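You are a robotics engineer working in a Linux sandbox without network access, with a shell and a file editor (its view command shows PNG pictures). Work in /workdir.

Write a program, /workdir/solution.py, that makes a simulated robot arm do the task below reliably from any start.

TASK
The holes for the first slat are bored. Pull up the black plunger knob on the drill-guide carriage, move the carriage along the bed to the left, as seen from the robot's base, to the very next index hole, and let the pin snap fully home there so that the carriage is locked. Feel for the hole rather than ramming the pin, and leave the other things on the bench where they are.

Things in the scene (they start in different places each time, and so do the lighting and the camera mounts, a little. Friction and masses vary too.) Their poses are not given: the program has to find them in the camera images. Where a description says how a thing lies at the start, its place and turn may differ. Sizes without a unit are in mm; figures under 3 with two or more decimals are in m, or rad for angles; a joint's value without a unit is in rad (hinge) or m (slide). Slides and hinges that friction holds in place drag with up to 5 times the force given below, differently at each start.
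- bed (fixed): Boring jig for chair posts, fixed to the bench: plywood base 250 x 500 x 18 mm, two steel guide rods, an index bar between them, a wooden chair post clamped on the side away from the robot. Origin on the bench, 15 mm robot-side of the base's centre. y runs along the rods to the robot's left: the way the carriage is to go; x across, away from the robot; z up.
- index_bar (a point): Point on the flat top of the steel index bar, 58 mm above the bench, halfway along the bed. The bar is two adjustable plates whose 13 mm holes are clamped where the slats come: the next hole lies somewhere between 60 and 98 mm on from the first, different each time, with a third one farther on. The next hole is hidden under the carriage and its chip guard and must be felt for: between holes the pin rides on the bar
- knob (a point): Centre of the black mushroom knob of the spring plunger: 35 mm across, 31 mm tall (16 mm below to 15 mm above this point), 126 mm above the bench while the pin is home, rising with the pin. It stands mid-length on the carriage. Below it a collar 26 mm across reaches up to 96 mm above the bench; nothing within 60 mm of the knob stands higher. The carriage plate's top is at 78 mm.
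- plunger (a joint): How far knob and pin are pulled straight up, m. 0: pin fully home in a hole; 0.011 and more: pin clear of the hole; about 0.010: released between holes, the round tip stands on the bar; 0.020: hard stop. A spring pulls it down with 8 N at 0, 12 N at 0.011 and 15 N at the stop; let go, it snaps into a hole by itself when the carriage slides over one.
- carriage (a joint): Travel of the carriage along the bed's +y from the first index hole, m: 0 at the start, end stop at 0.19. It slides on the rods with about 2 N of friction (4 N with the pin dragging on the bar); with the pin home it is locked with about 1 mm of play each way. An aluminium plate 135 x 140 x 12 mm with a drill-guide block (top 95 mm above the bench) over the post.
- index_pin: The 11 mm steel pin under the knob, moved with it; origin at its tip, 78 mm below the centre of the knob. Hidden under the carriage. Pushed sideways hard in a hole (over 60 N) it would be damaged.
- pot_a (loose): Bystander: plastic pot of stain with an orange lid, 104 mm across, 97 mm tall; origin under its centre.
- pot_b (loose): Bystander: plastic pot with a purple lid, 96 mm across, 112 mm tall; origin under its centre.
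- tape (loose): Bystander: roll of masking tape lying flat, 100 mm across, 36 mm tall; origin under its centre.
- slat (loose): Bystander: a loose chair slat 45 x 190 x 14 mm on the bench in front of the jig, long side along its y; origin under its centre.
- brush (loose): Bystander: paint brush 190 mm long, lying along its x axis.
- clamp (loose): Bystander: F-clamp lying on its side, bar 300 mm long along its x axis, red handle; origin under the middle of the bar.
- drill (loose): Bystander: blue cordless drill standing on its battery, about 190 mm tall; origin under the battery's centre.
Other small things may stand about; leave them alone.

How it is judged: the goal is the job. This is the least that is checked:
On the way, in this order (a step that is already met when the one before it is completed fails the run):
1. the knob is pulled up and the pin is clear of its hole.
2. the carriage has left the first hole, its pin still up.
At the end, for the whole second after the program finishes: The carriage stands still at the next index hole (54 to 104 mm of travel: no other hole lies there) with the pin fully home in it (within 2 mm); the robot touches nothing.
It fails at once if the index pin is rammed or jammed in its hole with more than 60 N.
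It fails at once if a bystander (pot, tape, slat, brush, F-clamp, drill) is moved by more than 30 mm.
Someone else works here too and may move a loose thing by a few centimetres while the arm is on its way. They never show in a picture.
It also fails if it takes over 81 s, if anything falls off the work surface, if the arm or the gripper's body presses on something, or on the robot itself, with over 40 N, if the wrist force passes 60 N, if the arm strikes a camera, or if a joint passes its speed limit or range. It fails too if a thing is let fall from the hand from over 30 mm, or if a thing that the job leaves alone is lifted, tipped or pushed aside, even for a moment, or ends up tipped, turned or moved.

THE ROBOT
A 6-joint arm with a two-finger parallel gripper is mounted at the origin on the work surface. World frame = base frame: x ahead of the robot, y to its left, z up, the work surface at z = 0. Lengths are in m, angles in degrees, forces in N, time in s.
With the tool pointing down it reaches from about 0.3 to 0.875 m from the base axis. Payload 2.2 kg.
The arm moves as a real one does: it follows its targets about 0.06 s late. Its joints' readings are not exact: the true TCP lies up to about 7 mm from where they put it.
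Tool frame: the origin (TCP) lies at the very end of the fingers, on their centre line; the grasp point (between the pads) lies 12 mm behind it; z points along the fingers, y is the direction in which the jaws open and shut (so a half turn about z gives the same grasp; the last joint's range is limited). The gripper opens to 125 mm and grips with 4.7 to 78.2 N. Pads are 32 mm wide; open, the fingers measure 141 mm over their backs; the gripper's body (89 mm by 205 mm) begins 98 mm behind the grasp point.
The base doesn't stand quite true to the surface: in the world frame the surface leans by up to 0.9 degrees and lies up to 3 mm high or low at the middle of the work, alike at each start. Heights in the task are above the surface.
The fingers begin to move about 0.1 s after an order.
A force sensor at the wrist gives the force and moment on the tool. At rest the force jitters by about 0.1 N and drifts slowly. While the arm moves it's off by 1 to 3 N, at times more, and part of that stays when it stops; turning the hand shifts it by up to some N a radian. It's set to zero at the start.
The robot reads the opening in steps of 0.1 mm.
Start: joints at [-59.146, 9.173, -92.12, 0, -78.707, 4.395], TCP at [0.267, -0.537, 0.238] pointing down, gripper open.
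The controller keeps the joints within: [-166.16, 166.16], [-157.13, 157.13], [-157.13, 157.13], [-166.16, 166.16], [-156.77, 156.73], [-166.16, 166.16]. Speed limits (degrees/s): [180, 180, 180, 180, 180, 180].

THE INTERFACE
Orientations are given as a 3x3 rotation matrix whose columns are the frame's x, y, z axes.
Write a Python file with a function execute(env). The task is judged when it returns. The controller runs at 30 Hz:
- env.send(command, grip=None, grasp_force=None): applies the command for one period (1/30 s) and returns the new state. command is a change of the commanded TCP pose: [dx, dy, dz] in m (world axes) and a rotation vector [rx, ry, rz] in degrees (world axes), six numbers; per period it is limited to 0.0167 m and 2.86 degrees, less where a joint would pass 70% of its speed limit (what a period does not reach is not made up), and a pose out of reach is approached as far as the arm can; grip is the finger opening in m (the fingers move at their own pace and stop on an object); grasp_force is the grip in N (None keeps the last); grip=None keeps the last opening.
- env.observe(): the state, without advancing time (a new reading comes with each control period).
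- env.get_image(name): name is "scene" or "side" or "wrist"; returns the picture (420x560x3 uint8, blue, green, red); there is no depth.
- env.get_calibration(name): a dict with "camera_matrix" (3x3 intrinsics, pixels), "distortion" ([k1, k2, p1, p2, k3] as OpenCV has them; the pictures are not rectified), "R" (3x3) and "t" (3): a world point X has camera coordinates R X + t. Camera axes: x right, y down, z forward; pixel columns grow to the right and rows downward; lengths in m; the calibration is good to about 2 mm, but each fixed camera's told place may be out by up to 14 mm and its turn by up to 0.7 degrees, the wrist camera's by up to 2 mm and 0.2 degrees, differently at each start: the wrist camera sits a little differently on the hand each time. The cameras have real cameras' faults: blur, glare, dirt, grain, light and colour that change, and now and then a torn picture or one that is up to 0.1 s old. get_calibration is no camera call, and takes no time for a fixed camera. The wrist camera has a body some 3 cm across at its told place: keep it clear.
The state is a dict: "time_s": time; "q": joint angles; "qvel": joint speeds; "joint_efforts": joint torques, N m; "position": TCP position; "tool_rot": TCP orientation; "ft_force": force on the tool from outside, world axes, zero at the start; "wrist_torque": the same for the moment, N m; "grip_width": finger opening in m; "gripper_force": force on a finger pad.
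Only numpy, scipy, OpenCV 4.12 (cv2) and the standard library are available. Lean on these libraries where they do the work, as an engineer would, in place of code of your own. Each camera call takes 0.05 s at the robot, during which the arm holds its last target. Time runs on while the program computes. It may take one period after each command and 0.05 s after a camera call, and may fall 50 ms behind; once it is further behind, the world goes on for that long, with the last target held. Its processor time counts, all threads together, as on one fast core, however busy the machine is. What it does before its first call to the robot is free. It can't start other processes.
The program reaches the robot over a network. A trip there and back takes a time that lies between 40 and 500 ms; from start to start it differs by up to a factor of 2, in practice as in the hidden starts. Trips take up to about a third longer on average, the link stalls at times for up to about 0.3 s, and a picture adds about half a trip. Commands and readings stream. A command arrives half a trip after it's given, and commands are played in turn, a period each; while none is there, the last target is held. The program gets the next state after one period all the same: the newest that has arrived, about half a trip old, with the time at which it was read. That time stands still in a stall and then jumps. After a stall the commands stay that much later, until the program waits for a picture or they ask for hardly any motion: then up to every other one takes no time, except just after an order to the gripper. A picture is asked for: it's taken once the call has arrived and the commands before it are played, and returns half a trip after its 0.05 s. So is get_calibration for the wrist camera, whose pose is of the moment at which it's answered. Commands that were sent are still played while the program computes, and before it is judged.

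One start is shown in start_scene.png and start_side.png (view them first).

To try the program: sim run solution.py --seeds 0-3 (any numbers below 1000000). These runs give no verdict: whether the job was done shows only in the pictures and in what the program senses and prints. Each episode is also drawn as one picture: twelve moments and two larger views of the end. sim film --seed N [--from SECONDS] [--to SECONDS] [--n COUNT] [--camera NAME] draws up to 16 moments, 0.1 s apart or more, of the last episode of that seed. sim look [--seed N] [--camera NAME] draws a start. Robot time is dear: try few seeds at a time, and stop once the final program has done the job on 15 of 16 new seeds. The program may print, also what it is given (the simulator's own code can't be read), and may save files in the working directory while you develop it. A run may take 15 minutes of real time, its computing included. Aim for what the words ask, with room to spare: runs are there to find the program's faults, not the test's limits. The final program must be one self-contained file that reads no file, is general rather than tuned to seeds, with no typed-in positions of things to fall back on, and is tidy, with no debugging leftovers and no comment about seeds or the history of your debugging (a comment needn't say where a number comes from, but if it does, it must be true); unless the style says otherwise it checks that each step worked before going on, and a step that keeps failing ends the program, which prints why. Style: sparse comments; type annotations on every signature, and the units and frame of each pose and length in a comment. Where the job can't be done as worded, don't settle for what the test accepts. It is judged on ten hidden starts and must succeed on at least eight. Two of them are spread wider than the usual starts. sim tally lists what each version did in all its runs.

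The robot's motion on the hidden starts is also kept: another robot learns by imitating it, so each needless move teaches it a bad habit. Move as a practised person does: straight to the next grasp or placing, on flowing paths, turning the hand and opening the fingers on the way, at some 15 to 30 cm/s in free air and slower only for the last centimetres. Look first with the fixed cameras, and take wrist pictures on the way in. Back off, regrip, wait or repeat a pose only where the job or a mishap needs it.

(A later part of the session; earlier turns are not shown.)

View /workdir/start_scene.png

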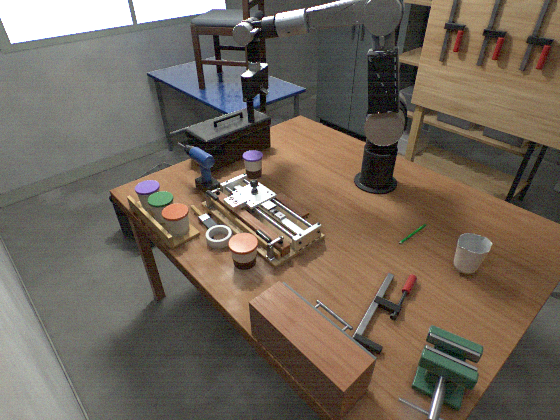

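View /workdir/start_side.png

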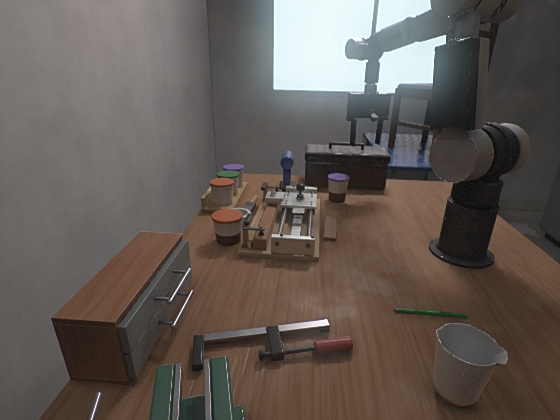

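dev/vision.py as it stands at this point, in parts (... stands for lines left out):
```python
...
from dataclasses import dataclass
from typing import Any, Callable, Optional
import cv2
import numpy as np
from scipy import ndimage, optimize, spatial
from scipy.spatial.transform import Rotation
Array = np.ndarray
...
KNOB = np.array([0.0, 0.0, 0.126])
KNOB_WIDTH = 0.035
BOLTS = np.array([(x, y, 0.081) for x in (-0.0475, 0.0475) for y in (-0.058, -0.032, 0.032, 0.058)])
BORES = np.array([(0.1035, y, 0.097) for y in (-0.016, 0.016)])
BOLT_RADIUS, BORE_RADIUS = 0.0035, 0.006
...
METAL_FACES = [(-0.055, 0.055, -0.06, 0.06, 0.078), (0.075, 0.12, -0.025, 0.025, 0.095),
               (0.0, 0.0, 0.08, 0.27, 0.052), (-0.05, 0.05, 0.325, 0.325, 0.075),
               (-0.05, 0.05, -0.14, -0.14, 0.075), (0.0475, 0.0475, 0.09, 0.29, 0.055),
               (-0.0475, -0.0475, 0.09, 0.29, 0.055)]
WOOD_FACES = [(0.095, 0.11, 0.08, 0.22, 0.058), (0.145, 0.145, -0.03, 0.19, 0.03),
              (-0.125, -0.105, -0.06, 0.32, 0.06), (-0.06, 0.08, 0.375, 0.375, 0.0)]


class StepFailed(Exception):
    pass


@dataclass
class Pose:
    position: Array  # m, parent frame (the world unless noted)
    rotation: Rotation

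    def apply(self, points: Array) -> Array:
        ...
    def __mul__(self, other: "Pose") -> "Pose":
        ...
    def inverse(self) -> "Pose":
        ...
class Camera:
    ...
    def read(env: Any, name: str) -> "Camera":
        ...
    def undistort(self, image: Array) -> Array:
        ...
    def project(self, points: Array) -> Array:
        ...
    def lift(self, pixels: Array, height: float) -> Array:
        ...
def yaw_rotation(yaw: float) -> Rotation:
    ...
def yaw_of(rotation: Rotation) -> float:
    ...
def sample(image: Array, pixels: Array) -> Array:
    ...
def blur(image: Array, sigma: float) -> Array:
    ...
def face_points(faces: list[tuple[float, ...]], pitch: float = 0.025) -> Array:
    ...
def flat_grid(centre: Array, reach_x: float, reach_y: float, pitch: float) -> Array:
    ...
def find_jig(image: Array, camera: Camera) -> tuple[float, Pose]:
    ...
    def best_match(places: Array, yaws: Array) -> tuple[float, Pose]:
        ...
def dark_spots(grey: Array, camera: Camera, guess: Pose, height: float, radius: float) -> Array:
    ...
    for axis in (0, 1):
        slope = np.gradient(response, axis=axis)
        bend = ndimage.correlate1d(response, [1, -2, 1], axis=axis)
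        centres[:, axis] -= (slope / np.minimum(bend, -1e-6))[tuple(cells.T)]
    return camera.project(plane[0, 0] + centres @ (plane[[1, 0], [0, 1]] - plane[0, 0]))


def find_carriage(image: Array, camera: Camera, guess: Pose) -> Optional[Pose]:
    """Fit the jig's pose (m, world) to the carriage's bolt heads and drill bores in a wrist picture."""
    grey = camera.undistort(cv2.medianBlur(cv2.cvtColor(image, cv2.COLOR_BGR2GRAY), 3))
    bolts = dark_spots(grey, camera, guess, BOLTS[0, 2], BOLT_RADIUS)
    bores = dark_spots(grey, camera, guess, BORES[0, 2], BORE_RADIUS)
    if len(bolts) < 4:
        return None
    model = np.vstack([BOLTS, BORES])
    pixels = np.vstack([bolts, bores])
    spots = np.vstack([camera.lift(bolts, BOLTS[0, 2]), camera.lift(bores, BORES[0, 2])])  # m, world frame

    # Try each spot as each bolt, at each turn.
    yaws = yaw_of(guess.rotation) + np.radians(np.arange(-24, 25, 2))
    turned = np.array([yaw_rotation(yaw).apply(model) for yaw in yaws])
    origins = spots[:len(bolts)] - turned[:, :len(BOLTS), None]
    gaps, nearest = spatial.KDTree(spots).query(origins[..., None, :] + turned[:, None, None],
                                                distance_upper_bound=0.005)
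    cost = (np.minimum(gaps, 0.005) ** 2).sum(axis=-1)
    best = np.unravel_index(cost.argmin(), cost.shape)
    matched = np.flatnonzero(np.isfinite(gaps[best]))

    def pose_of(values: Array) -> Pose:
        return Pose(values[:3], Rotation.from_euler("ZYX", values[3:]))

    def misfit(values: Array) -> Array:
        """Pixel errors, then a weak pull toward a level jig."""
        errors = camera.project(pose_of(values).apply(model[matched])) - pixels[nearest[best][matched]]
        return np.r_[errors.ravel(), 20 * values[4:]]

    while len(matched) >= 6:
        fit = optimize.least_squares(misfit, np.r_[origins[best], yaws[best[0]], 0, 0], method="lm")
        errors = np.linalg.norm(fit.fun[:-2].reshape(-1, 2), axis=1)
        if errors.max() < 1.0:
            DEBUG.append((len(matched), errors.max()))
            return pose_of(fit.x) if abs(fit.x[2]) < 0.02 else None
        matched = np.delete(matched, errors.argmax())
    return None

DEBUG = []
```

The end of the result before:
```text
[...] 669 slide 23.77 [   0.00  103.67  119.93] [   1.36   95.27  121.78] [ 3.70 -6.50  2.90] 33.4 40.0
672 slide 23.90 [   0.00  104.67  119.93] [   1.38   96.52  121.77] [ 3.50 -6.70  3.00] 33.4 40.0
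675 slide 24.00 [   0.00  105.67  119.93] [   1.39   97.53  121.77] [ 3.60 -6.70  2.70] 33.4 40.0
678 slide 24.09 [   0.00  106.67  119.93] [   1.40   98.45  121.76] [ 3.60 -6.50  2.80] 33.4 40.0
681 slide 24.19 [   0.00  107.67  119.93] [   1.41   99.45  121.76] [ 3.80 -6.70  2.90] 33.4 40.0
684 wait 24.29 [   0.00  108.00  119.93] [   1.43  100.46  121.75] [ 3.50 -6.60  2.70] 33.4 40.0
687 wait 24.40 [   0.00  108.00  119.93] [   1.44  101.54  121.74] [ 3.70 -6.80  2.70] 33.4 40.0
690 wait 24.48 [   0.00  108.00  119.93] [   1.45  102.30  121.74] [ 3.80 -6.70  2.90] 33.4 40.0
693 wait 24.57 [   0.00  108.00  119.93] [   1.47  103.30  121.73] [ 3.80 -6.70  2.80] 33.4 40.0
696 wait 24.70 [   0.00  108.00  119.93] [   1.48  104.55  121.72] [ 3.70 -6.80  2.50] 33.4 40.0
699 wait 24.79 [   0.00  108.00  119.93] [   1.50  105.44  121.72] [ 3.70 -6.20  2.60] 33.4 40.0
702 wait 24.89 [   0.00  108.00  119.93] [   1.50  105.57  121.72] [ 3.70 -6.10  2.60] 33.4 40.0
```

```bash
cd /workdir; python3 - <<'E'
v=open('dev/vision.py').read()
v=v.replace("            DEBUG.append((len(matched), errors.max()))\n","").replace("\nDEBUG = []\n","")
v=v.replace('''

class StepFailed''','''
# Indexing: m, jig axes, from where the knob is first gripped.
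PIN_RADIUS, HOLE_RADIUS = 0.0055, 0.0065
NEAREST_HOLE, FARTHEST_HOLE = 0.060, 0.098
ON_BAR, PIN_CLEAR, PULL = 0.0103, 0.012, 0.0165  # knob lifts
LANDING = (0.034, 0.050)  # travel over which the pin is set down on the bar
PRELOAD = 0.0028  # the hand's target lies this far below the riding pin, so that it can dip
DIP = 0.0013  # a dip this deep is the hole

# Tool positions: m, jig frame.
VIEWPOINTS = np.array([(-0.04, -0.025, 0.22), (-0.03, 0.04, 0.27)])
GRASP = KNOB - (0.0, 0.0, 0.014)

PERIOD = 1 / 30
UP = np.array([0.0, 0.0, 1.0])
TOOL_DOWN = Rotation.from_euler("x", np.pi)
OPEN, SHUT = 0.062, 0.02  # finger openings, m
TOUCH_FORCE, HOLD_FORCE, FORCE_LIMIT = 10.0, 45.0, 38.0
FREE_SPEED, NEAR_SPEED, CARRY_SPEED, FEEL_SPEED = 0.28, 0.18, 0.06, 0.013  # m/s
ATTEMPTS = 3


class StepFailed''')
v+='''

class Arm:
    """Streams targets to the robot and keeps its newest state."""

    def __init__(self, env: Any) -> None:
        self.env = env
        self.state = env.observe()
        self.target = self.pose  # m, world frame
        self.force_zero = np.zeros(3)

    @property
    def pose(self) -> Pose:
        """The measured TCP: m, world frame."""
        return Pose(np.array(self.state["position"]), Rotation.from_matrix(self.state["tool_rot"]))

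    @property
    def force(self) -> Array:
        return self.state["ft_force"] - self.force_zero

    def holds_knob(self) -> bool:
        return abs(self.state["grip_width"] - KNOB_WIDTH) < 0.006 and self.state["gripper_force"] > TOUCH_FORCE / 2

    def step(self, target: Pose, grip: Optional[float] = None, grasp_force: Optional[float] = None) -> None:
        """One period toward the target (m, world frame); grip is an opening in m."""
        turn = (target.rotation * self.target.rotation.inv()).as_rotvec(degrees=True)
        self.state = self.env.send(np.r_[target.position - self.target.position, turn], grip, grasp_force)
        self.target = target

    def check_force(self) -> None:
        if np.linalg.norm(self.force) > FORCE_LIMIT:
            raise StepFailed(f"the hand met {np.linalg.norm(self.force):.0f} N of resistance")

    def glide(self, goal: Pose, speed: float, ramp: float, via: Optional[Array] = None,
              grip: Optional[float] = None) -> None:
        """Move smoothly to the goal, bending toward via (m, world frame); ramp is the time to get up to speed."""
        start = self.target
        via = (start.position + goal.position) / 2 if via is None else via
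        length = np.linalg.norm(goal.position - start.position)
        turn = (goal.rotation * start.rotation.inv()).as_rotvec()
        periods = int(max(length / speed, np.linalg.norm(turn) / 1.2) / PERIOD) + 1
        pace = np.convolve(np.ones(periods), np.hanning(round(ramp / PERIOD) + 2)[1:-1])
        for u in np.cumsum(pace) / pace.sum():
            position = (1 - u) ** 2 * start.position + 2 * u * (1 - u) * via + u ** 2 * goal.position
            self.step(Pose(position, Rotation.from_rotvec(u * turn) * start.rotation), grip)
            self.check_force()

    def hold(self, duration: float, until: Callable[[], bool] = lambda: False) -> bool:
        """Keep the target for at most this long; returns whether the condition came true."""
        for _ in range(round(duration / PERIOD)):
            if until():
                break
            self.step(self.target)
        return until()

    def wrist_picture(self) -> Array:
        """Take a picture at rest in free air, which is also the moment to zero target and force."""
        self.hold(0.1)
        image = self.env.get_image("wrist")
        self.state = self.env.observe()
        self.target, self.force_zero = self.pose, np.array(self.state["ft_force"])
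        return image


def tool_at(frame: Pose, point: Array) -> Pose:
    """The tool (m, world) pointing down at a point (m, given frame), jaws along the frame's y."""
    return frame * Pose(np.asarray(point, float), TOOL_DOWN)


def survey(env: Any) -> list[Pose]:
    """Rough jig poses (m, world) from the fixed cameras, likeliest first."""
    for _ in range(ATTEMPTS):
        matches = [find_jig(env.get_image(name), Camera.read(env, name)) for name in ("scene", "side")]
        poses = [pose for score, pose in sorted(matches, key=lambda match: -match[0]) if score > 0.6]
        if len(poses) == 2:
            first, second = poses
            gap = first.inverse() * second
            if np.linalg.norm(gap.position) < 0.08 and gap.rotation.magnitude() < 0.25:
                return [first * Pose(gap.position / 2, yaw_rotation(yaw_of(gap.rotation) / 2))]
        if poses:
            return poses
    raise StepFailed("the fixed cameras do not show the jig")


def locate(arm: Arm, wrist: Camera, mount: Pose, guesses: list[Pose]) -> Pose:
    """Come in over the carriage and return the level jig frame (m, world); mount is in m, tool frame."""
    for guess in guesses:
        for viewpoint in VIEWPOINTS:
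            arm.glide(tool_at(guess, viewpoint), FREE_SPEED, 0.6, grip=OPEN)
            for _ in range(2):
                image = arm.wrist_picture()
                jig = find_carriage(image, Camera(wrist.matrix, wrist.distortion, arm.pose * mount), guess)
                if jig is not None:
                    return Pose(jig.apply(KNOB) - KNOB, yaw_rotation(yaw_of(jig.rotation)))
    raise StepFailed("the wrist camera does not show the carriage")


def grip_knob(arm: Arm, jig: Pose) -> bool:
    """Come down on the knob of the jig (m, world) and grip it, gently until the hand has centred itself."""
    arm.glide(tool_at(jig, GRASP), NEAR_SPEED, 0.45, via=jig.apply(GRASP + 0.045 * UP))
    for force in np.r_[np.full(8, TOUCH_FORCE), np.linspace(TOUCH_FORCE, HOLD_FORCE, 7)]:
        arm.step(arm.target, SHUT, force)
    return arm.hold(1.5, until=arm.holds_knob)


def knob_offset(arm: Arm, home: Pose) -> Array:
    """How far the held knob is from home (m, world): across, travel and lift in m, jig axes."""
    return home.inverse().apply(arm.pose.position)


def pull_knob(arm: Arm, home: Pose, travel: float) -> bool:
    """Pull the pin clear at this travel (m from home, a world pose); the spring must then hang on the hand."""
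    arm.glide(tool_at(home, (0.0, travel, PULL)), CARRY_SPEED, 0.25)
    return arm.hold(1.5, until=lambda: knob_offset(arm, home)[2] > PIN_CLEAR and arm.force[2] < -6
                    and arm.holds_knob())


def let_go(arm: Arm) -> None:
    arm.step(arm.target, OPEN)
    if not arm.hold(2.0, until=lambda: arm.state["grip_width"] > KNOB_WIDTH + 0.004):
        raise StepFailed("the fingers do not open")
    arm.glide(Pose(arm.target.position + 0.07 * UP, arm.target.rotation), NEAR_SPEED, 0.35)


def take_knob(arm: Arm, wrist: Camera, mount: Pose, guesses: list[Pose]) -> Pose:
    """Grip the knob and pull it up; returns home: the jig's axes at the TCP as it gripped (m, world)."""
    for _ in range(ATTEMPTS):
        jig = locate(arm, wrist, mount, guesses)
        if grip_knob(arm, jig):
            home = Pose(arm.pose.position, jig.rotation)
            if pull_knob(arm, home, 0.0):
                return home
            arm.glide(tool_at(home, np.zeros(3)), CARRY_SPEED, 0.25)
        let_go(arm)
        guesses = [jig]
    raise StepFailed("the knob could not be gripped and pulled up")


def feel_for_hole(arm: Arm, home: Pose, preload: float) -> Optional[Array]:
    """Carry the raised pin forward, set it on the bar and slide until it dips.

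    Returns where the knob will be with the pin home in that hole: m from home, jig axes.
    """
    aim = home.inverse().apply(arm.target.position)[1]  # commanded travel, m
    bar, speed = ON_BAR, 0.0  # the knob's lift while the pin rides, m; m/s
    while aim < FARTHEST_HOLE + 0.03:
        speed = min(speed + 0.25 * PERIOD, np.interp(aim, LANDING, (CARRY_SPEED, FEEL_SPEED)))
        aim += speed * PERIOD
        arm.step(tool_at(home, (0.0, aim, np.interp(aim, LANDING, (PULL, bar - preload)))))
        arm.check_force()
        if not arm.holds_knob():
            raise StepFailed("the knob slipped out of the fingers")
        _, travel, lift = knob_offset(arm, home)
        dip = min(bar - lift, PIN_RADIUS)
        if dip > DIP and travel > NEAREST_HOLE - HOLE_RADIUS - 0.002:
            past_rim = np.sqrt(dip * (2 * PIN_RADIUS - dip))  # the round tip rolls over the rim
            return np.array([0.0, travel - past_rim + HOLE_RADIUS, bar - ON_BAR])
        if travel > FARTHEST_HOLE + HOLE_RADIUS:
            break
        if arm.force[2] > -6:
            bar += 0.1 * (lift - bar)
    return None


def seat_pin(arm: Arm, home: Pose, hole: Array) -> bool:
    """Let the spring draw the pin into the hole (m from home, jig axes), easing it along if it hangs."""
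    for ease in (0.0, 0.003, -0.003, 0.007, -0.007):
        arm.glide(tool_at(home, hole + (0.0, ease, -0.0005)), CARRY_SPEED, 0.2)
        if arm.hold(1.3, until=lambda: knob_offset(arm, home)[2] < hole[2] + 0.001):
            return arm.holds_knob()
    return False


def index_carriage(arm: Arm, home: Pose) -> float:
    """Lock the carriage in the next hole; returns its travel in m from home (m, world)."""
    for attempt in range(ATTEMPTS):
        if attempt:
            if not pull_knob(arm, home, knob_offset(arm, home)[1]):
                raise StepFailed("the pin could not be raised for another pass")
            arm.glide(tool_at(home, (0.0, LANDING[0], PULL)), CARRY_SPEED, 0.3)
        hole = feel_for_hole(arm, home, PRELOAD + 0.001 * attempt)
        if hole is not None and seat_pin(arm, home, hole):
            return float(knob_offset(arm, home)[1])
    raise StepFailed("the pin did not go home in the next hole")


def execute(env: Any) -> None:
    try:
        guesses = survey(env)
        wrist = Camera.read(env, "wrist")
        arm = Arm(env)
        home = take_knob(arm, wrist, arm.pose.inverse() * wrist.pose, guesses)
        try:
            travel = index_carriage(arm, home)
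        finally:
            let_go(arm)
        print(f"The carriage is locked in the next hole, {travel * 1000:.0f} mm on.")
    except StepFailed as failure:
        print(f"Stopped: {failure}.")
'''
open('solution.py','w').write(v)
E
cat > dev/tail.py <<'E'

import pickle as _pk, sys as _sys
_execute=execute; _L={'steps':[],'pics':[],'calls':[]}
class _Env:
    def __init__(s,e): s.e=e
    def observe(s): return s.e.observe()
    def get_calibration(s,n): return s.e.get_calibration(n)
    def get_image(s,n): return s.e.get_image(n)
    def send(s,c,grip=None,grasp_force=None):
        st=s.e.send(c,grip,grasp_force); f=_sys._getframe(1); tg=f.f_locals['target'].position
        while f.f_code.co_name in('step','glide','hold'): f=f.f_back
        _L['steps'].append((f.f_code.co_name,tg,st)); return st
def _plain(x):
    if isinstance(x,Pose): return (x.position,x.rotation.as_matrix())
    if isinstance(x,Camera): return (x.matrix,x.distortion,_plain(x.pose))
    if isinstance(x,(tuple,list)): return [_plain(y) for y in x]
    return None if isinstance(x,Arm) else x
def _wrap(n):
    f=globals()[n]
    def g(*a):
        r=f(*a); _L['calls'].append((n,_plain(a),_plain(r))); return r
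    globals()[n]=g
for _n in ('find_jig','find_carriage','take_knob','feel_for_hole','seat_pin','grip_knob','pull_knob'): _wrap(_n)
def execute(env):
    try: _execute(_Env(env))
    finally:
        _L['end']=(env.get_image('wrist'),env.get_calibration('wrist'),env.get_image('side'),env.observe())
        k=int(_L['calls'][0][1][0].sum()); _pk.dump(_L,open(f'/workdir/data/r_{k}.pkl','wb')); print('LOG',k)
E
cat > dev/report.py <<'E'
import sys,pickle,numpy as np,itertools
np.set_printoptions(precision=1,suppress=True,linewidth=200,floatmode='fixed',sign=' ')
yaw=lambda R:np.degrees(np.arctan2(R[1,0],R[0,0]))
def rep(seed,every=0):
    L=pickle.load(open(f'data/s{seed}.pkl','rb')); C={}
    for n,a,r in L['calls']: C.setdefault(n,[]).append(r)
    print('== seed',seed,'jig',[(round(s,2),(p[0][:2]*1e3).round().tolist(),round(yaw(p[1]))) for s,p in C['find_jig']],'fine',[p and ((p[0]*1e3).round(1).tolist(),round(float(yaw(p[1])),1)) for p in C.get('find_carriage',[])])
    if 'take_knob' not in C: return
    p,R=C['take_knob'][0]; print('  hole',[None if h is None else h*1e3 for h in C.get('feel_for_hole',[])])
    for n,g in itertools.groupby(L['steps'],lambda s:s[0]):
        g=list(g); F=np.array([s['ft_force']@R for _,_,s in g])
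        print(f'  {n:14s} n={len(g):3d} t={g[-1][2]["time_s"]:.2f} end',(g[-1][2]['position']-p)@R*1e3,'Fmin',F.min(0),'Fmax',F.max(0),'w %.1f'%(g[-1][2]['grip_width']*1e3))
        if every and n!='locate':
            for _,t,s in g[::every]: print('       %.2f'%s['time_s'],(t-p)@R*1e3,(s['position']-p)@R*1e3,s['ft_force']@R,'%.1f %.0f'%(s['grip_width']*1e3,s['gripper_force']))
if __name__=='__main__': rep(sys.argv[1],int(sys.argv[2]))
E
cat > dev/go.py <<'E'
import sys,subprocess,re,os
from report import rep
extra=open(sys.argv[2]).read() if len(sys.argv)>2 else ''
name='dev/faulted.py' if extra else 'dev/logged.py'
open(name,'w').write(open('solution.py').read()+extra+open('dev/tail.py').read())
o=subprocess.run(['sim','run',name,'--seeds',sys.argv[1]],capture_output=True,text=True); print(o.stdout,o.stderr)
for s,k in re.findall(r'seed (\d+):.*?LOG (\d+)',o.stdout,re.S): os.replace(f'data/r_{k}.pkl',f'data/s{s}.pkl'); rep(s)
E
python3 dev/go.py 0-1; python3 dev/report.py 1 3
```

```text
seed 0: ran (14.58 s, 0.37 s of it while the program computed)
  peaks (forces smoothed over 0.04 s; joint_speed as a share of its limit): {'wrist_N': 17.41, 'joint_speed': 0.18}
  printed:
    The carriage is locked in the next hole, 75 mm on.
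    LOG 111487705
seed 1: ran (16.18 s, 0.35 s of it while the program computed)
  peaks (forces smoothed over 0.04 s; joint_speed as a share of its limit): {'wrist_N': 18.15, 'joint_speed': 0.2}
  printed:
    The carriage is locked in the next hole, 80 mm on.
    LOG 89936043
seed 0 drawn, picture: /workdir/pics/film_7_0.png
seed 1 drawn, picture: /workdir/pics/film_7_1.png
2 run
 
== seed 0 jig [(1.0, [511.0, -160.0], -14), (0.91, [523.0, -120.0], -16)] fine [([523.4, -155.7, -3.6], -13.9)]
  hole [array([ 0.0, 73.7, -0.5])]
  locate         n= 64 t=3.64 end [-58.1 -38.1 117.3] Fmin [-1.8 -2.4 -1.5] Fmax [ 0.4  1.0  1.2] w 62.0
  wrist_picture  n=  3 t=3.73 end [-54.3 -24.4 116.9] Fmin [-0.9  0.5 -0.5] Fmax [-0.4  0.8 -0.0] w 62.0
  grip_knob      n= 52 t=5.97 end [ 0.0  0.0  0.0] Fmin [-1.8 -1.4 -1.2] Fmax [-0.0  0.2  1.5] w 34.1
  pull_knob      n= 24 t=6.77 end [  0.1   0.0  12.3] Fmin [ -0.7  -3.1 -14.2] Fmax [ 6.7 -0.4  2.3] w 33.4
  feel_for_hole  n=101 t=10.14 end [  0.9  72.2   6.6] Fmin [ -0.4 -11.9 -14.8] Fmax [ 6.5 -2.7  9.3] w 33.4
  seat_pin       n= 18 t=10.74 end [ 0.8 74.7 -0.1] Fmin [  3.1  -9.6 -12.7] Fmax [ 6.5 -2.0 -5.4] w 33.4
  let_go         n= 35 t=11.91 end [-0.3 74.1 34.1] Fmin [-1.6 -1.8 -8.0] Fmax [ 2.7  0.1  8.0] w 62.0
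== seed 1 jig [(1.03, [527.0, 60.0], 24), (1.0, [507.0, 68.0], 26)] fine [([506.0, 56.4, -4.3], 25.1)]
  hole [array([ 0.0, 78.6, -0.1])]
  locate         n= 82 t=4.33 end [-59.8 -51.3 118.5] Fmin [-2.1 -2.0 -2.2] Fmax [ 1.8  1.4  1.4] w 62.0
  wrist_picture  n=  3 t=4.42 end [-45.4 -38.0 117.9] Fmin [ 1.1  0.6  0.6] Fmax [ 1.8  1.4  1.2] w 62.0
  grip_knob      n= 52 t=6.75 end [ 0.0  0.0  0.0] Fmin [-0.3 -7.5 -1.3] Fmax [ 1.3  1.5  1.9] w 34.1
  pull_knob      n= 26 t=7.61 end [  0.1   0.1  12.7] Fmin [  0.4  -7.1 -14.2] Fmax [ 5.3 -0.2  0.6] w 33.4
  feel_for_hole  n=113 t=11.38 end [  1.0  75.7   8.8] Fmin [ -1.8 -12.8 -15.1] Fmax [ 5.2 -5.5  8.7] w 33.4
  seat_pin       n= 21 t=12.07 end [  0.9  79.9   0.1] Fmin [  2.4 -12.0 -12.5] Fmax [ 5.7 -1.3 -1.0] w 33.4
  let_go         n= 36 t=13.28 end [-2.4 78.4 19.2] Fmin [-0.3 -0.3 -3.4] Fmax [ 2.6  4.1  3.4] w 62.0
== seed 1 jig [(1.03, [527.0, 60.0], 24), (1.0, [507.0, 68.0], 26)] fine [([506.0, 56.4, -4.3], 25.1)]
  hole [array([ 0.0, 78.6, -0.1])]
  locate         n= 82 t=4.33 end [-59.8 -51.3 118.5] Fmin [-2.1 -2.0 -2.2] Fmax [ 1.8  1.4  1.4] w 62.0
  wrist_picture  n=  3 t=4.42 end [-45.4 -38.0 117.9] Fmin [ 1.1  0.6  0.6] Fmax [ 1.8  1.4  1.2] w 62.0
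       4.36 [-29.0 -21.7 112.1] [-55.4 -47.3 118.3] [ 1.8  0.6  1.2] 62.0 0
  grip_knob      n= 52 t=6.75 end [ 0.0  0.0  0.0] Fmin [-0.3 -7.5 -1.3] Fmax [ 1.3  1.5  1.9] w 34.1
       5.05 [-29.5 -26.8 117.7] [-29.5 -26.8 117.7] [ 0.3  0.8  0.1] 62.0 0
       5.14 [-28.9 -26.1 116.0] [-29.4 -26.8 117.7] [ 0.4  0.7  0.1] 62.0 0
       5.25 [-25.9 -23.2 108.3] [-29.4 -27.0 117.7] [ 0.3  0.7 -0.0] 62.0 0
       5.35 [-20.4 -17.9  93.5] [-29.4 -27.1 117.7] [ 0.3  0.7  0.0] 62.0 0
       5.45 [-14.4 -12.0  75.3] [-29.3 -27.1 117.7] [ 0.3  0.8  0.1] 62.0 0
       5.55 [-9.2 -7.0 57.5] [-28.4 -27.4 117.1] [-0.1  0.5  0.8] 62.0 0
       5.65 [-5.3 -3.1 40.8] [-24.0 -26.2 112.1] [ 0.6 -0.2  1.7] 62.0 0
       5.74 [-2.5 -0.5 25.3] [-19.8 -20.9  98.1] [ 0.3  1.0  0.9] 62.0 0
       5.83 [-1.0  1.0 12.1] [-15.4 -14.3  79.6] [ 0.5  0.8 -0.0] 62.0 0
       5.92 [-0.6  1.4  3.6] [-10.7  -8.9  62.2] [ 0.3  1.5 -0.9] 62.0 0
       6.05 [-0.5  1.5  0.3] [-5.4 -3.5 40.8] [ 0.7  0.3  0.5] 62.0 0
       6.15 [-0.5  1.5 -0.2] [-2.5 -0.7 25.2] [ 1.0  1.0 -0.2] 62.0 0
       6.24 [-0.5  1.5 -0.2] [-1.3  0.8 12.7] [ 0.8  1.4 -0.1] 62.0 0
       6.34 [-0.5  1.5 -0.2] [-1.3  1.3  3.2] [ 0.1  1.0 -1.3] 62.0 0
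       6.45 [-0.5  1.5 -0.2] [-0.9  1.1 -0.4] [ 0.4  0.7 -0.6] 62.0 0
       6.54 [-0.5  1.5 -0.2] [-0.0  0.9  0.0] [ 0.6  0.8  0.4] 62.0 0
       6.65 [-0.5  1.5 -0.2] [-0.4  1.0 -0.3] [ 0.2  0.8 -0.3] 56.1 0
       6.75 [-0.5  1.5 -0.2] [ 0.0  0.0  0.0] [ 1.3 -7.5  0.7] 34.1 9
  pull_knob      n= 26 t=7.61 end [  0.1   0.1  12.7] Fmin [  0.4  -7.1 -14.2] Fmax [ 5.3 -0.2  0.6] w 33.4
       6.78 [-0.5  1.5 -0.2] [-0.0  0.1 -0.0] [ 0.9 -0.2  0.5] 34.1 10
       6.88 [-0.5  1.3  1.5] [-0.0  0.1 -0.0] [ 0.6 -1.3  0.0] 33.6 27
       6.97 [-0.3  0.9  6.3] [-0.0  0.1 -0.0] [ 0.6 -1.7 -0.2] 33.5 39
       7.07 [-0.1  0.4 11.8] [-0.0  0.1 -0.0] [ 0.7 -2.5 -0.4] 33.4 45
       7.17 [-0.0  0.1 15.7] [-0.0  0.1 -0.0] [ 0.7 -3.5 -0.6] 33.4 45
       7.28 [  0.0   0.0  16.5] [-0.0  0.1  0.0] [ 3.2 -5.9 -8.5] 33.4 45
       7.38 [  0.0   0.0  16.5] [-0.0  0.1  2.5] [  5.2  -6.9 -12.3] 33.4 45
       7.47 [  0.0   0.0  16.5] [ 0.1  0.1  7.5] [  5.1  -6.9 -13.2] 33.4 45
       7.58 [  0.0   0.0  16.5] [  0.1   0.1  11.9] [  4.4  -6.7 -14.1] 33.4 45
  feel_for_hole  n=113 t=11.38 end [  1.0  75.7   8.8] Fmin [ -1.8 -12.8 -15.1] Fmax [ 5.2 -5.5  8.7] w 33.4
       7.64 [  0.0   0.3  16.5] [  0.1   0.1  13.1] [  4.5  -6.7 -14.1] 33.4 45
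       7.75 [  0.0   2.8  16.5] [  0.1   0.1  13.1] [  5.0  -6.9 -14.0] 33.4 45
       7.83 [-0.0  7.8 16.5] [  0.1   0.1  13.1] [  5.0  -6.8 -14.2] 33.4 45
       7.95 [  0.0  13.8  16.5] [  0.1   0.1  13.1] [  5.0  -6.8 -14.2] 33.4 45
       8.05 [  0.0  19.8  16.5] [  0.1   0.1  13.1] [  5.0  -6.7 -14.2] 33.4 45
       8.14 [-0.0 25.8 16.5] [  0.1   0.2  13.4] [  4.1 -10.1 -14.9] 33.4 45
       8.24 [  0.0  31.8  16.5] [  0.2   4.0  13.9] [  3.3  -8.8 -14.4] 33.4 45
       8.35 [-0.0 37.6 14.5] [  0.3  10.6  14.0] [  3.6  -8.7 -14.6] 33.4 45
       8.42 [-0.0 42.1 12.0] [  0.3  14.7  14.0] [  4.1  -8.8 -14.2] 33.4 45
       8.55 [  0.0  45.4  10.1] [  0.4  22.8  14.1] [  4.2  -8.6 -14.6] 33.4 45
       8.65 [-0.0 47.8  8.8] [  0.5  28.8  14.2] [  4.3  -8.7 -14.7] 33.4 45
       8.73 [  0.0  49.5   7.8] [  0.5  33.7  13.9] [  4.6  -9.0 -13.0] 33.4 45
       8.83 [-0.0 50.9  7.5] [  0.5  39.0  11.2] [  5.2  -8.5 -12.7] 33.4 45
       8.95 [-0.0 52.2  7.5] [  0.6  42.1  10.4] [  1.9 -10.3  -1.9] 33.4 45
       9.05 [-0.0 53.5  7.5] [  0.6  43.4  10.4] [  0.2 -11.7   3.2] 33.4 45
       9.12 [  0.0  54.8   7.5] [  0.6  44.2  10.3] [ -1.0 -12.1   6.3] 33.4 45
       9.25 [  0.0  56.1   7.5] [  0.7  45.5  10.3] [ -1.5 -12.8   8.3] 33.4 45
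       9.35 [  0.0  57.4   7.5] [  0.7  46.8  10.3] [ -1.7 -12.6   7.7] 33.4 45
       9.45 [  0.0  58.7   7.5] [  0.7  48.2  10.3] [ -1.5 -11.8   7.4] 33.4 45
       9.53 [  0.0  60.0   7.5] [  0.7  49.3  10.3] [ -1.4 -12.1   7.0] 33.4 45
       9.65 [  0.0  61.3   7.5] [  0.7  50.8  10.3] [ -1.2 -12.5   7.2] 33.4 45
       9.75 [  0.0  62.6   7.5] [  0.7  52.0  10.3] [ -1.1 -12.4   7.4] 33.4 45
       9.85 [  0.0  63.9   7.5] [  0.7  53.3  10.3] [ -1.2 -12.4   7.3] 33.4 45
       9.93 [-0.0 65.2  7.5] [  0.8  54.4  10.3] [ -1.0 -12.4   7.1] 33.4 45
       10.04 [-0.0 66.5  7.5] [  0.8  55.8  10.3] [ -0.9 -12.7   7.3] 33.4 45
       10.14 [-0.0 67.8  7.5] [  0.8  57.1  10.3] [ -0.9 -12.7   7.4] 33.4 45
       10.25 [  0.0  69.1   7.5] [  0.8  58.5  10.3] [ -1.1 -12.6   7.6] 33.4 45
       10.33 [  0.0  70.4   7.5] [  0.8  59.6  10.3] [ -1.0 -12.7   7.4] 33.4 45
       10.45 [  0.0  71.7   7.5] [  0.8  61.1  10.2] [ -1.0 -12.5   7.7] 33.4 45
       10.55 [-0.0 73.0  7.5] [  0.9  62.4  10.2] [ -1.0 -12.6   7.4] 33.4 45
       10.63 [-0.0 74.3  7.5] [  0.9  63.5  10.3] [ -0.9 -12.6   7.2] 33.4 45
       10.75 [-0.0 75.6  7.5] [  0.9  65.0  10.3] [ -0.8 -12.5   7.3] 33.4 45
       10.84 [  0.0  76.9   7.5] [  0.9  66.2  10.3] [ -0.9 -12.4   7.6] 33.4 45
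       10.95 [  0.0  78.2   7.5] [  0.9  67.7  10.2] [ -0.6 -12.4   7.6] 33.4 45
       11.05 [-0.0 79.5  7.5] [  0.9  69.0  10.3] [ -0.9 -12.4   7.5] 33.4 45
       11.14 [-0.0 80.8  7.5] [  0.9  70.2  10.2] [ -0.7 -12.5   7.2] 33.4 45
       11.25 [-0.0 82.1  7.5] [  1.0  71.6  10.2] [ -0.6 -12.5   7.4] 33.4 45
       11.33 [  0.0  83.4   7.4] [  1.0  73.6  10.0] [ 0.2 -8.4  4.0] 33.4 45
  seat_pin       n= 21 t=12.07 end [  0.9  79.9   0.1] Fmin [  2.4 -12.0 -12.5] Fmax [ 5.7 -1.3 -1.0] w 33.4
       11.40 [-0.0 83.8  7.3] [  1.0  76.8   7.7] [  4.8  -5.5 -10.3] 33.4 45
       11.52 [  0.0  82.2   4.9] [  1.0  77.9   6.7] [  4.8  -9.3 -10.9] 33.4 45
       11.62 [  0.0  79.4   0.7] [  1.0  79.3   6.3] [  5.3  -8.5 -11.9] 33.4 45
       11.71 [ 0.0 78.6 -0.6] [  1.0  80.1   6.3] [  5.5 -10.7 -11.8] 33.4 45
       11.81 [ 0.0 78.6 -0.6] [  1.0  80.3   6.4] [  5.0 -12.0 -10.8] 33.4 45
       11.92 [ 0.0 78.6 -0.6] [  1.0  80.2   5.8] [ 2.6 -9.4 -6.4] 33.4 45
       11.99 [ 0.0 78.6 -0.6] [  0.9  80.1   2.8] [ 3.2 -4.0 -5.9] 33.4 45
  let_go         n= 36 t=13.28 end [-2.4 78.4 19.2] Fmin [-0.3 -0.3 -3.4] Fmax [ 2.6  4.1  3.4] w 62.0
       12.12 [ 0.0 78.6 -0.6] [  0.9  79.9   0.0] [ 2.5 -0.3 -3.4] 33.4 45
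       12.22 [ 0.0 78.6 -0.6] [ 0.9 79.9 -0.0] [ 2.6  0.4 -0.9] 33.4 45
       12.32 [ 0.0 78.6 -0.6] [ 0.9 79.9 -0.0] [ 2.5  1.7  0.3] 33.4 45
       12.41 [ 0.0 78.6 -0.6] [ 0.9 79.9 -0.0] [ 2.2  2.9  2.1] 33.4 45
       12.52 [ 0.0 78.6 -0.6] [ 0.9 79.8 -0.0] [ 2.1  4.1  3.2] 33.8 20
       12.60 [-0.0 78.6 -0.5] [-1.0 78.6 -1.1] [-0.3 -0.2 -0.2] 48.5 0
       12.71 [  0.0  78.6   2.8] [-0.3 78.4 -0.7] [ 0.9  0.5  0.9] 60.6 0
       12.81 [-0.0 78.6 14.5] [-1.0 78.4 -1.2] [ 0.1  0.9 -0.3] 61.9 0
       12.91 [-0.0 78.6 31.5] [-0.5 78.2 -0.8] [ 0.8  0.7  0.4] 62.0 0
       13.00 [-0.0 78.6 48.9] [-0.8 78.2 -1.0] [ 0.2  0.6  0.0] 62.0 0
       13.11 [  0.0  78.6  63.1] [-1.9 78.3 -0.6] [ 1.3  1.0 -0.8] 62.0 0
       13.22 [-0.0 78.6 68.9] [-4.2 78.6  8.3] [ 0.4  0.2 -1.5] 62.0 0
```

View /workdir/pics/film_7_1.png

```bash
cd /workdir; python3 dev/report.py 0 2 | tail -125
```

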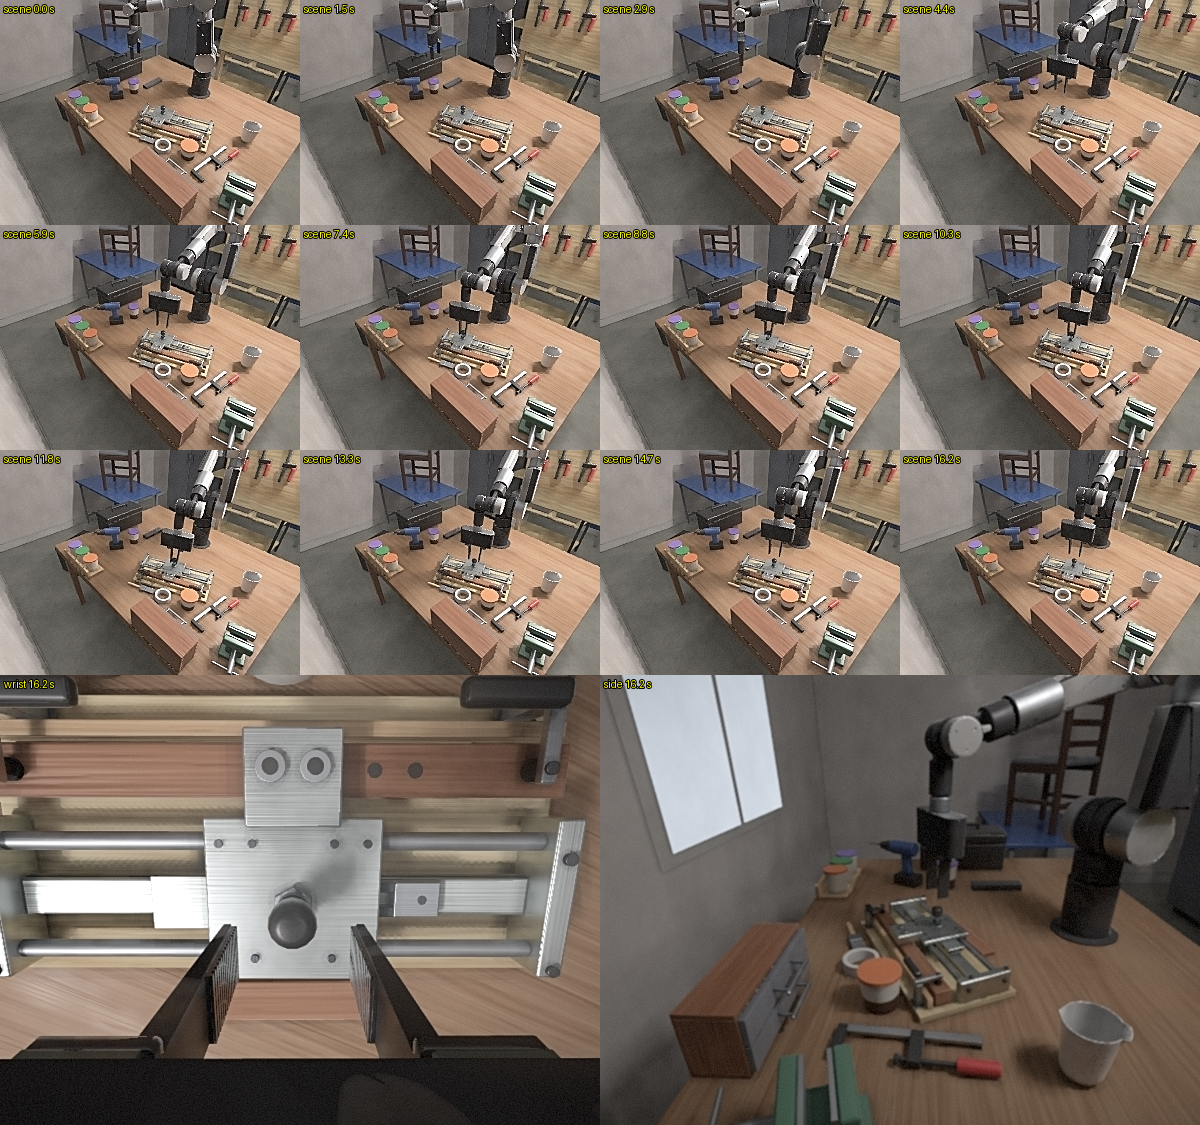

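```text
  locate         n= 64 t=3.64 end [-58.1 -38.1 117.3] Fmin [-1.8 -2.4 -1.5] Fmax [ 0.4  1.0  1.2] w 62.0
  wrist_picture  n=  3 t=3.73 end [-54.3 -24.4 116.9] Fmin [-0.9  0.5 -0.5] Fmax [-0.4  0.8 -0.0] w 62.0
       3.67 [-52.1 -11.5 111.1] [-56.9 -33.4 117.1] [-0.8  0.7 -0.5] 62.0 0
       3.73 [-52.1 -11.5 111.1] [-54.3 -24.4 116.9] [-0.9  0.8 -0.0] 62.0 0
  grip_knob      n= 52 t=5.97 end [ 0.0  0.0  0.0] Fmin [-1.8 -1.4 -1.2] Fmax [-0.0  0.2  1.5] w 34.1
       4.27 [-49.2 -15.9 116.7] [-49.2 -15.9 116.7] [-0.8 -0.3 -0.1] 62.0 0
       4.34 [-48.7 -15.7 116.0] [-49.1 -15.9 116.7] [-0.8 -0.3 -0.1] 62.0 0
       4.40 [-47.0 -15.1 113.5] [-49.1 -16.0 116.7] [-0.9 -0.3 -0.0] 62.0 0
       4.44 [-43.4 -13.9 107.8] [-49.0 -16.0 116.7] [-0.8 -0.3 -0.1] 62.0 0
       4.52 [-37.8 -12.1  99.1] [-49.0 -16.0 116.8] [-0.9 -0.3 -0.2] 62.0 0
       4.59 [-31.3  -9.9  88.1] [-49.0 -16.0 116.8] [-0.8 -0.2 -0.2] 62.0 0
       4.67 [-24.8  -7.8  76.5] [-48.7 -16.0 116.6] [-1.1 -0.5  0.1] 62.0 0
       4.74 [-19.0  -5.8  65.0] [-46.9 -16.0 115.2] [-1.5 -0.5  1.1] 62.0 0
       4.81 [-14.1  -4.2  54.0] [-43.3 -15.6 111.0] [-1.6 -1.4  1.5] 62.0 0
       4.86 [-9.9 -2.8 43.5] [-39.5 -14.3 105.2] [-1.0 -0.9  1.3] 62.0 0
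       4.94 [-6.5 -1.7 33.4] [-32.1 -11.7  91.3] [-0.3 -0.1  1.1] 62.0 0
       5.00 [-3.9 -0.8 23.8] [-26.8  -9.8  80.2] [-0.0 -0.6  0.0] 62.0 0
       5.07 [-2.1 -0.2 15.0] [-21.1  -7.8  67.7] [-0.2 -0.7 -1.1] 62.0 0
       5.12 [-1.2  0.1  8.0] [-17.2  -6.4  58.9] [-1.1 -0.3 -0.6] 62.0 0
       5.20 [-0.9  0.2  3.1] [-11.4  -4.6  45.3] [-0.2 -0.9 -0.6] 62.0 0
       5.26 [-0.8  0.2  0.6] [-8.1 -3.5 36.2] [-0.1 -0.7 -0.0] 62.0 0
       5.33 [-0.8  0.2 -0.3] [-4.6 -2.1 25.6] [-0.8 -0.3 -0.8] 62.0 0
       5.40 [-0.8  0.2 -0.5] [-1.6 -1.2 18.0] [-0.5  0.2 -1.2] 62.0 0
       5.46 [-0.8  0.2 -0.5] [-0.1 -0.7 12.4] [-0.8 -0.5  0.5] 62.0 0
       5.54 [-0.8  0.2 -0.5] [-0.0 -0.2  4.6] [-0.6 -0.2 -0.5] 62.0 0
       5.59 [-0.8  0.2 -0.5] [-0.8 -0.1  1.4] [-1.4 -0.2 -0.8] 62.0 0
       5.67 [-0.8  0.2 -0.5] [-0.8 -0.0 -0.3] [-0.8 -0.3 -0.4] 62.0 0
       5.73 [-0.8  0.2 -0.5] [-0.2  0.0 -0.0] [-0.5 -0.4  0.5] 62.0 0
       5.81 [-0.8  0.2 -0.5] [-0.1  0.1 -0.1] [-0.5 -0.2  0.2] 62.0 0
       5.87 [-0.8  0.2 -0.5] [-0.4  0.1 -0.3] [-1.0 -0.3 -0.2] 54.4 0
       5.93 [-0.8  0.2 -0.5] [-0.0  0.1 -0.0] [-0.5 -0.2  0.3] 38.7 0
  pull_knob      n= 24 t=6.77 end [  0.1   0.0  12.3] Fmin [ -0.7  -3.1 -14.2] Fmax [ 6.7 -0.4  2.3] w 33.4
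       5.99 [-0.8  0.2 -0.4] [-0.0 -0.0  0.0] [-0.6 -0.4  0.8] 34.1 10
       6.07 [-0.8  0.2  0.3] [ 0.0 -0.0  0.0] [-0.6 -1.0  1.0] 33.8 22
       6.12 [-0.7  0.2  2.6] [ 0.0 -0.0  0.0] [-0.6 -0.9  1.2] 33.5 33
       6.21 [-0.5  0.1  6.1] [ 0.0 -0.1  0.0] [-0.5 -0.9  1.8] 33.4 45
       6.24 [-0.3  0.1  9.9] [-0.0 -0.1  0.0] [-0.5 -0.8  1.9] 33.4 45
       6.33 [-0.2  0.0 13.4] [-0.0 -0.1 -0.0] [-0.3 -1.1  2.3] 33.4 45
       6.41 [-0.0  0.0 15.7] [-0.0 -0.0  0.0] [-0.1 -1.3  1.2] 33.4 45
       6.47 [-0.0  0.0 16.5] [-0.0 -0.0  0.1] [ 2.5 -2.1 -5.6] 33.4 45
       6.53 [  0.0   0.0  16.5] [-0.0 -0.0  0.5] [  6.7  -3.0 -12.3] 33.4 45
       6.58 [  0.0   0.0  16.5] [-0.0 -0.0  3.4] [  6.0  -3.1 -12.8] 33.4 45
       6.67 [  0.0   0.0  16.5] [ 0.0  0.0  8.2] [  6.3  -2.8 -13.8] 33.4 45
       6.73 [  0.0   0.0  16.5] [  0.1   0.0  11.2] [  5.6  -3.0 -14.0] 33.4 45
  feel_for_hole  n=101 t=10.14 end [  0.9  72.2   6.6] Fmin [ -0.4 -11.9 -14.8] Fmax [ 6.5 -2.7  9.3] w 33.4
       6.81 [  0.0   0.3  16.5] [  0.1   0.0  13.0] [  5.4  -3.0 -14.1] 33.4 45
       6.87 [  0.0   1.7  16.5] [  0.1   0.0  13.1] [  5.5  -2.7 -13.8] 33.4 45
       6.93 [  0.0   4.2  16.5] [  0.1   0.0  13.0] [  5.8  -2.8 -14.3] 33.4 45
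       6.99 [-0.0  7.8 16.5] [  0.1   0.0  13.0] [  5.8  -2.7 -14.1] 33.4 45
       7.07 [  0.0  11.8  16.5] [  0.1   0.0  13.0] [  5.8  -2.8 -14.2] 33.4 45
       7.14 [  0.0  15.8  16.5] [  0.1   0.0  13.0] [  5.8  -2.8 -14.2] 33.4 45
       7.21 [  0.0  19.8  16.5] [  0.1   0.1  13.0] [  5.7  -5.6 -14.5] 33.4 45
       7.27 [  0.0  23.8  16.5] [  0.1   0.6  13.1] [  5.4  -8.2 -14.5] 33.4 45
       7.34 [-0.0 27.8 16.5] [  0.1   3.9  13.1] [  5.9  -7.6 -14.3] 33.4 45
       7.39 [-0.0 31.8 16.5] [  0.2   7.0  13.1] [  5.1  -7.0 -13.9] 33.4 45
       7.46 [-0.0 35.8 15.5] [  0.2  11.2  13.3] [  5.1  -6.6 -14.3] 33.4 45
       7.54 [  0.0  39.3  13.5] [  0.3  16.3  13.4] [  5.3  -6.5 -14.5] 33.4 45
       7.60 [-0.0 42.1 12.0] [  0.3  19.8  13.4] [  5.2  -6.8 -14.6] 33.4 45
       7.65 [  0.0  44.4  10.7] [  0.4  22.8  13.4] [  5.1  -7.2 -14.5] 33.4 45
       7.73 [  0.0  46.2   9.6] [  0.4  27.8  13.4] [  5.4  -6.6 -14.4] 33.4 45
       7.81 [-0.0 47.8  8.8] [  0.5  32.3  13.5] [  6.1  -6.7 -14.6] 33.4 45
       7.88 [-0.0 49.0  8.1] [  0.5  36.2  13.1] [  4.8  -6.0 -12.3] 33.4 45
       7.94 [  0.0  50.0   7.5] [  0.5  39.4  11.5] [  5.0  -6.0 -12.4] 33.4 45
       8.01 [-0.0 50.9  7.5] [  0.5  41.6  10.3] [ 4.1 -7.5 -7.2] 33.4 45
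       8.07 [  0.0  51.8   7.5] [  0.6  43.0  10.2] [ 2.7 -8.3 -3.5] 33.4 45
       8.12 [-0.0 52.6  7.5] [  0.6  43.7  10.2] [ 1.7 -8.7 -1.3] 33.4 45
       8.21 [  0.0  53.5   7.5] [  0.6  44.9  10.2] [ 0.1 -9.7  2.7] 33.4 45
       8.27 [-0.0 54.4  7.5] [  0.6  45.6  10.2] [ -0.4 -10.2   4.7] 33.4 45
       8.32 [  0.0  55.2   7.4] [  0.6  46.1  10.1] [ -0.4 -10.9   5.6] 33.4 45
       8.41 [-0.0 56.1  7.4] [  0.6  47.1  10.1] [ -0.4 -10.7   5.2] 33.4 45
       8.47 [  0.0  57.0   7.4] [  0.6  47.9  10.1] [ -0.3 -10.3   5.0] 33.4 45
       8.53 [-0.0 57.8  7.4] [  0.7  48.9  10.1] [-0.2 -9.6  4.8] 33.4 45
       8.59 [  0.0  58.7   7.4] [  0.7  49.5  10.1] [ -0.1 -10.4   5.2] 33.4 45
       8.67 [-0.0 59.6  7.3] [  0.7  50.3  10.1] [ -0.0 -11.0   5.5] 33.4 45
       8.73 [-0.0 60.4  7.3] [  0.7  51.2  10.1] [  0.2 -10.5   6.1] 33.4 45
       8.81 [  0.0  61.3   7.3] [  0.7  52.1  10.0] [  0.1 -10.7   6.3] 33.4 45
       8.87 [-0.0 62.2  7.3] [  0.7  52.8  10.0] [ -0.0 -10.8   6.3] 33.4 45
       8.94 [  0.0  63.0   7.3] [  0.7  53.7  10.0] [  0.1 -11.1   6.9] 33.4 45
       9.00 [-0.0 63.9  7.3] [  0.7  54.4  10.0] [  0.2 -11.2   7.4] 33.4 45
       9.06 [  0.0  64.8   7.3] [  0.7  55.1  10.0] [  0.1 -11.2   7.5] 33.4 45
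       9.12 [-0.0 65.6  7.3] [  0.7  55.8  10.0] [  0.2 -11.4   7.8] 33.4 45
       9.20 [  0.0  66.5   7.2] [  0.7  56.8  10.0] [  0.5 -11.4   8.1] 33.4 45
       9.27 [  0.0  67.4   7.2] [  0.8  57.6  10.0] [  0.7 -11.3   8.7] 33.4 45
       9.32 [-0.0 68.2  7.2] [  0.8  58.3  10.0] [  0.6 -11.3   8.9] 33.4 45
       9.40 [  0.0  69.1   7.2] [  0.8  59.2  10.0] [  0.6 -11.5   9.3] 33.4 45
       9.45 [-0.0 70.0  7.2] [  0.8  59.8  10.0] [  0.6 -11.5   9.1] 33.4 45
       9.54 [  0.0  70.8   7.2] [  0.8  61.0  10.0] [  0.7 -11.4   8.6] 33.4 45
       9.60 [-0.0 71.7  7.2] [  0.8  61.8  10.0] [  0.8 -11.6   9.2] 33.4 45
       9.68 [  0.0  72.6   7.2] [  0.8  62.8  10.0] [  0.7 -11.7   9.3] 33.4 45
       9.74 [-0.0 73.4  7.2] [  0.8  63.5  10.0] [  0.5 -11.3   8.9] 33.4 45
       9.78 [-0.0 74.3  7.2] [  0.8  63.8  10.0] [  0.6 -11.9   9.0] 33.4 45
       9.86 [  0.0  75.2   7.2] [  0.8  64.8   9.9] [  0.5 -11.6   9.1] 33.4 45
       9.93 [-0.0 76.0  7.2] [  0.9  65.8   9.9] [  0.4 -11.4   9.0] 33.4 45
       10.00 [  0.0  76.9   7.2] [  0.9  66.7   9.9] [  0.6 -11.2   8.9] 33.4 45
       10.07 [-0.0 77.8  7.2] [  0.9  68.7   9.6] [ 1.2 -6.9  3.6] 33.4 45
       10.14 [  0.0  78.6   7.0] [  0.9  72.2   6.6] [  6.5  -3.3 -12.4] 33.4 45
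  seat_pin       n= 18 t=10.74 end [ 0.8 74.7 -0.1] Fmin [  3.1  -9.6 -12.7] Fmax [ 6.5 -2.0 -5.4] w 33.4
       10.17 [  0.0  78.6   6.9] [  0.9  72.3   6.1] [  6.2  -4.7 -12.7] 33.4 45
       10.22 [  0.0  77.8   5.8] [  0.9  72.4   6.3] [  4.8  -7.8 -11.3] 33.4 45
       10.31 [  0.0  76.2   3.0] [  0.9  73.7   6.0] [  6.1  -6.6 -11.6] 33.4 45
       10.38 [-0.0 74.5  0.3] [  0.9  74.5   6.0] [  6.2  -6.9 -11.3] 33.4 45
       10.43 [-0.0 73.8 -0.9] [  0.9  74.9   6.0] [  6.5  -8.2 -11.2] 33.4 45
       10.48 [-0.0 73.7 -1.0] [  0.9  74.9   6.0] [  6.5  -9.1 -10.9] 33.4 45
       10.56 [-0.0 73.7 -1.0] [  0.9  75.0   5.9] [ 5.2 -9.3 -8.8] 33.4 45
       10.63 [-0.0 73.7 -1.0] [  0.9  75.0   4.7] [ 3.6 -7.6 -6.0] 33.4 45
       10.70 [-0.0 73.7 -1.0] [  0.8  74.8   1.8] [ 3.9 -3.1 -6.1] 33.4 45
  let_go         n= 35 t=11.91 end [-0.3 74.1 34.1] Fmin [-1.6 -1.8 -8.0] Fmax [ 2.7  0.1  8.0] w 62.0
       10.76 [-0.0 73.7 -1.0] [ 0.8 74.6 -0.4] [ 2.7 -0.4  8.0] 33.4 45
       10.84 [-0.0 73.7 -1.0] [ 0.8 74.6 -0.3] [ 2.3 -1.1 -0.9] 33.4 45
       10.90 [-0.0 73.7 -1.0] [ 0.8 74.6 -0.3] [ 2.5 -1.2 -2.2] 33.4 45
       10.97 [-0.0 73.7 -1.0] [ 0.8 74.6 -0.3] [ 2.3 -0.9 -2.2] 33.4 45
       11.03 [-0.0 73.7 -1.0] [ 0.8 74.6 -0.3] [ 2.2 -0.6 -1.5] 33.4 45
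       11.11 [-0.0 73.7 -1.0] [ 0.8 74.6 -0.3] [ 1.8  0.0 -0.3] 33.4 45
       11.17 [-0.0 73.7 -1.0] [ 0.4 74.6 -0.4] [-0.2  0.0  0.6] 36.5 0
       11.24 [-0.0 73.7 -0.9] [-1.1 74.3 -1.1] [-1.4 -0.2 -0.4] 52.3 0
       11.30 [  0.0  73.7   0.5] [-0.9 74.2 -1.0] [-1.1 -0.6  0.2] 59.2 0
       11.38 [-0.0 73.7  5.3] [-0.8 74.1 -1.0] [-0.7 -0.5  0.1] 61.5 0
       11.42 [-0.0 73.7 14.1] [-1.0 74.0 -1.1] [-1.0 -0.6 -0.3] 61.8 0
       11.51 [-0.0 73.7 25.3] [-0.8 74.0 -1.0] [-0.6 -0.3  0.0] 62.0 0
       11.57 [-0.0 73.7 36.9] [-0.9 74.0 -1.1] [-0.8 -0.3  0.0] 62.0 0
       11.63 [-0.0 73.7 48.5] [-1.3 73.9 -1.1] [-0.4 -0.4  0.2] 62.0 0
       11.71 [-0.0 73.7 58.8] [-3.7 73.5  0.4] [-1.2 -0.6 -2.0] 62.0 0
       11.76 [-0.0 73.7 65.7] [-4.8 73.3  5.0] [-1.4 -0.8 -2.4] 62.0 0
       11.83 [-0.0 73.7 68.5] [-2.8 73.6 18.3] [-1.2 -0.9 -0.9] 62.0 0
       11.91 [-0.0 73.7 69.0] [-0.3 74.1 34.1] [ 0.4 -0.2  1.2] 62.0 0
```

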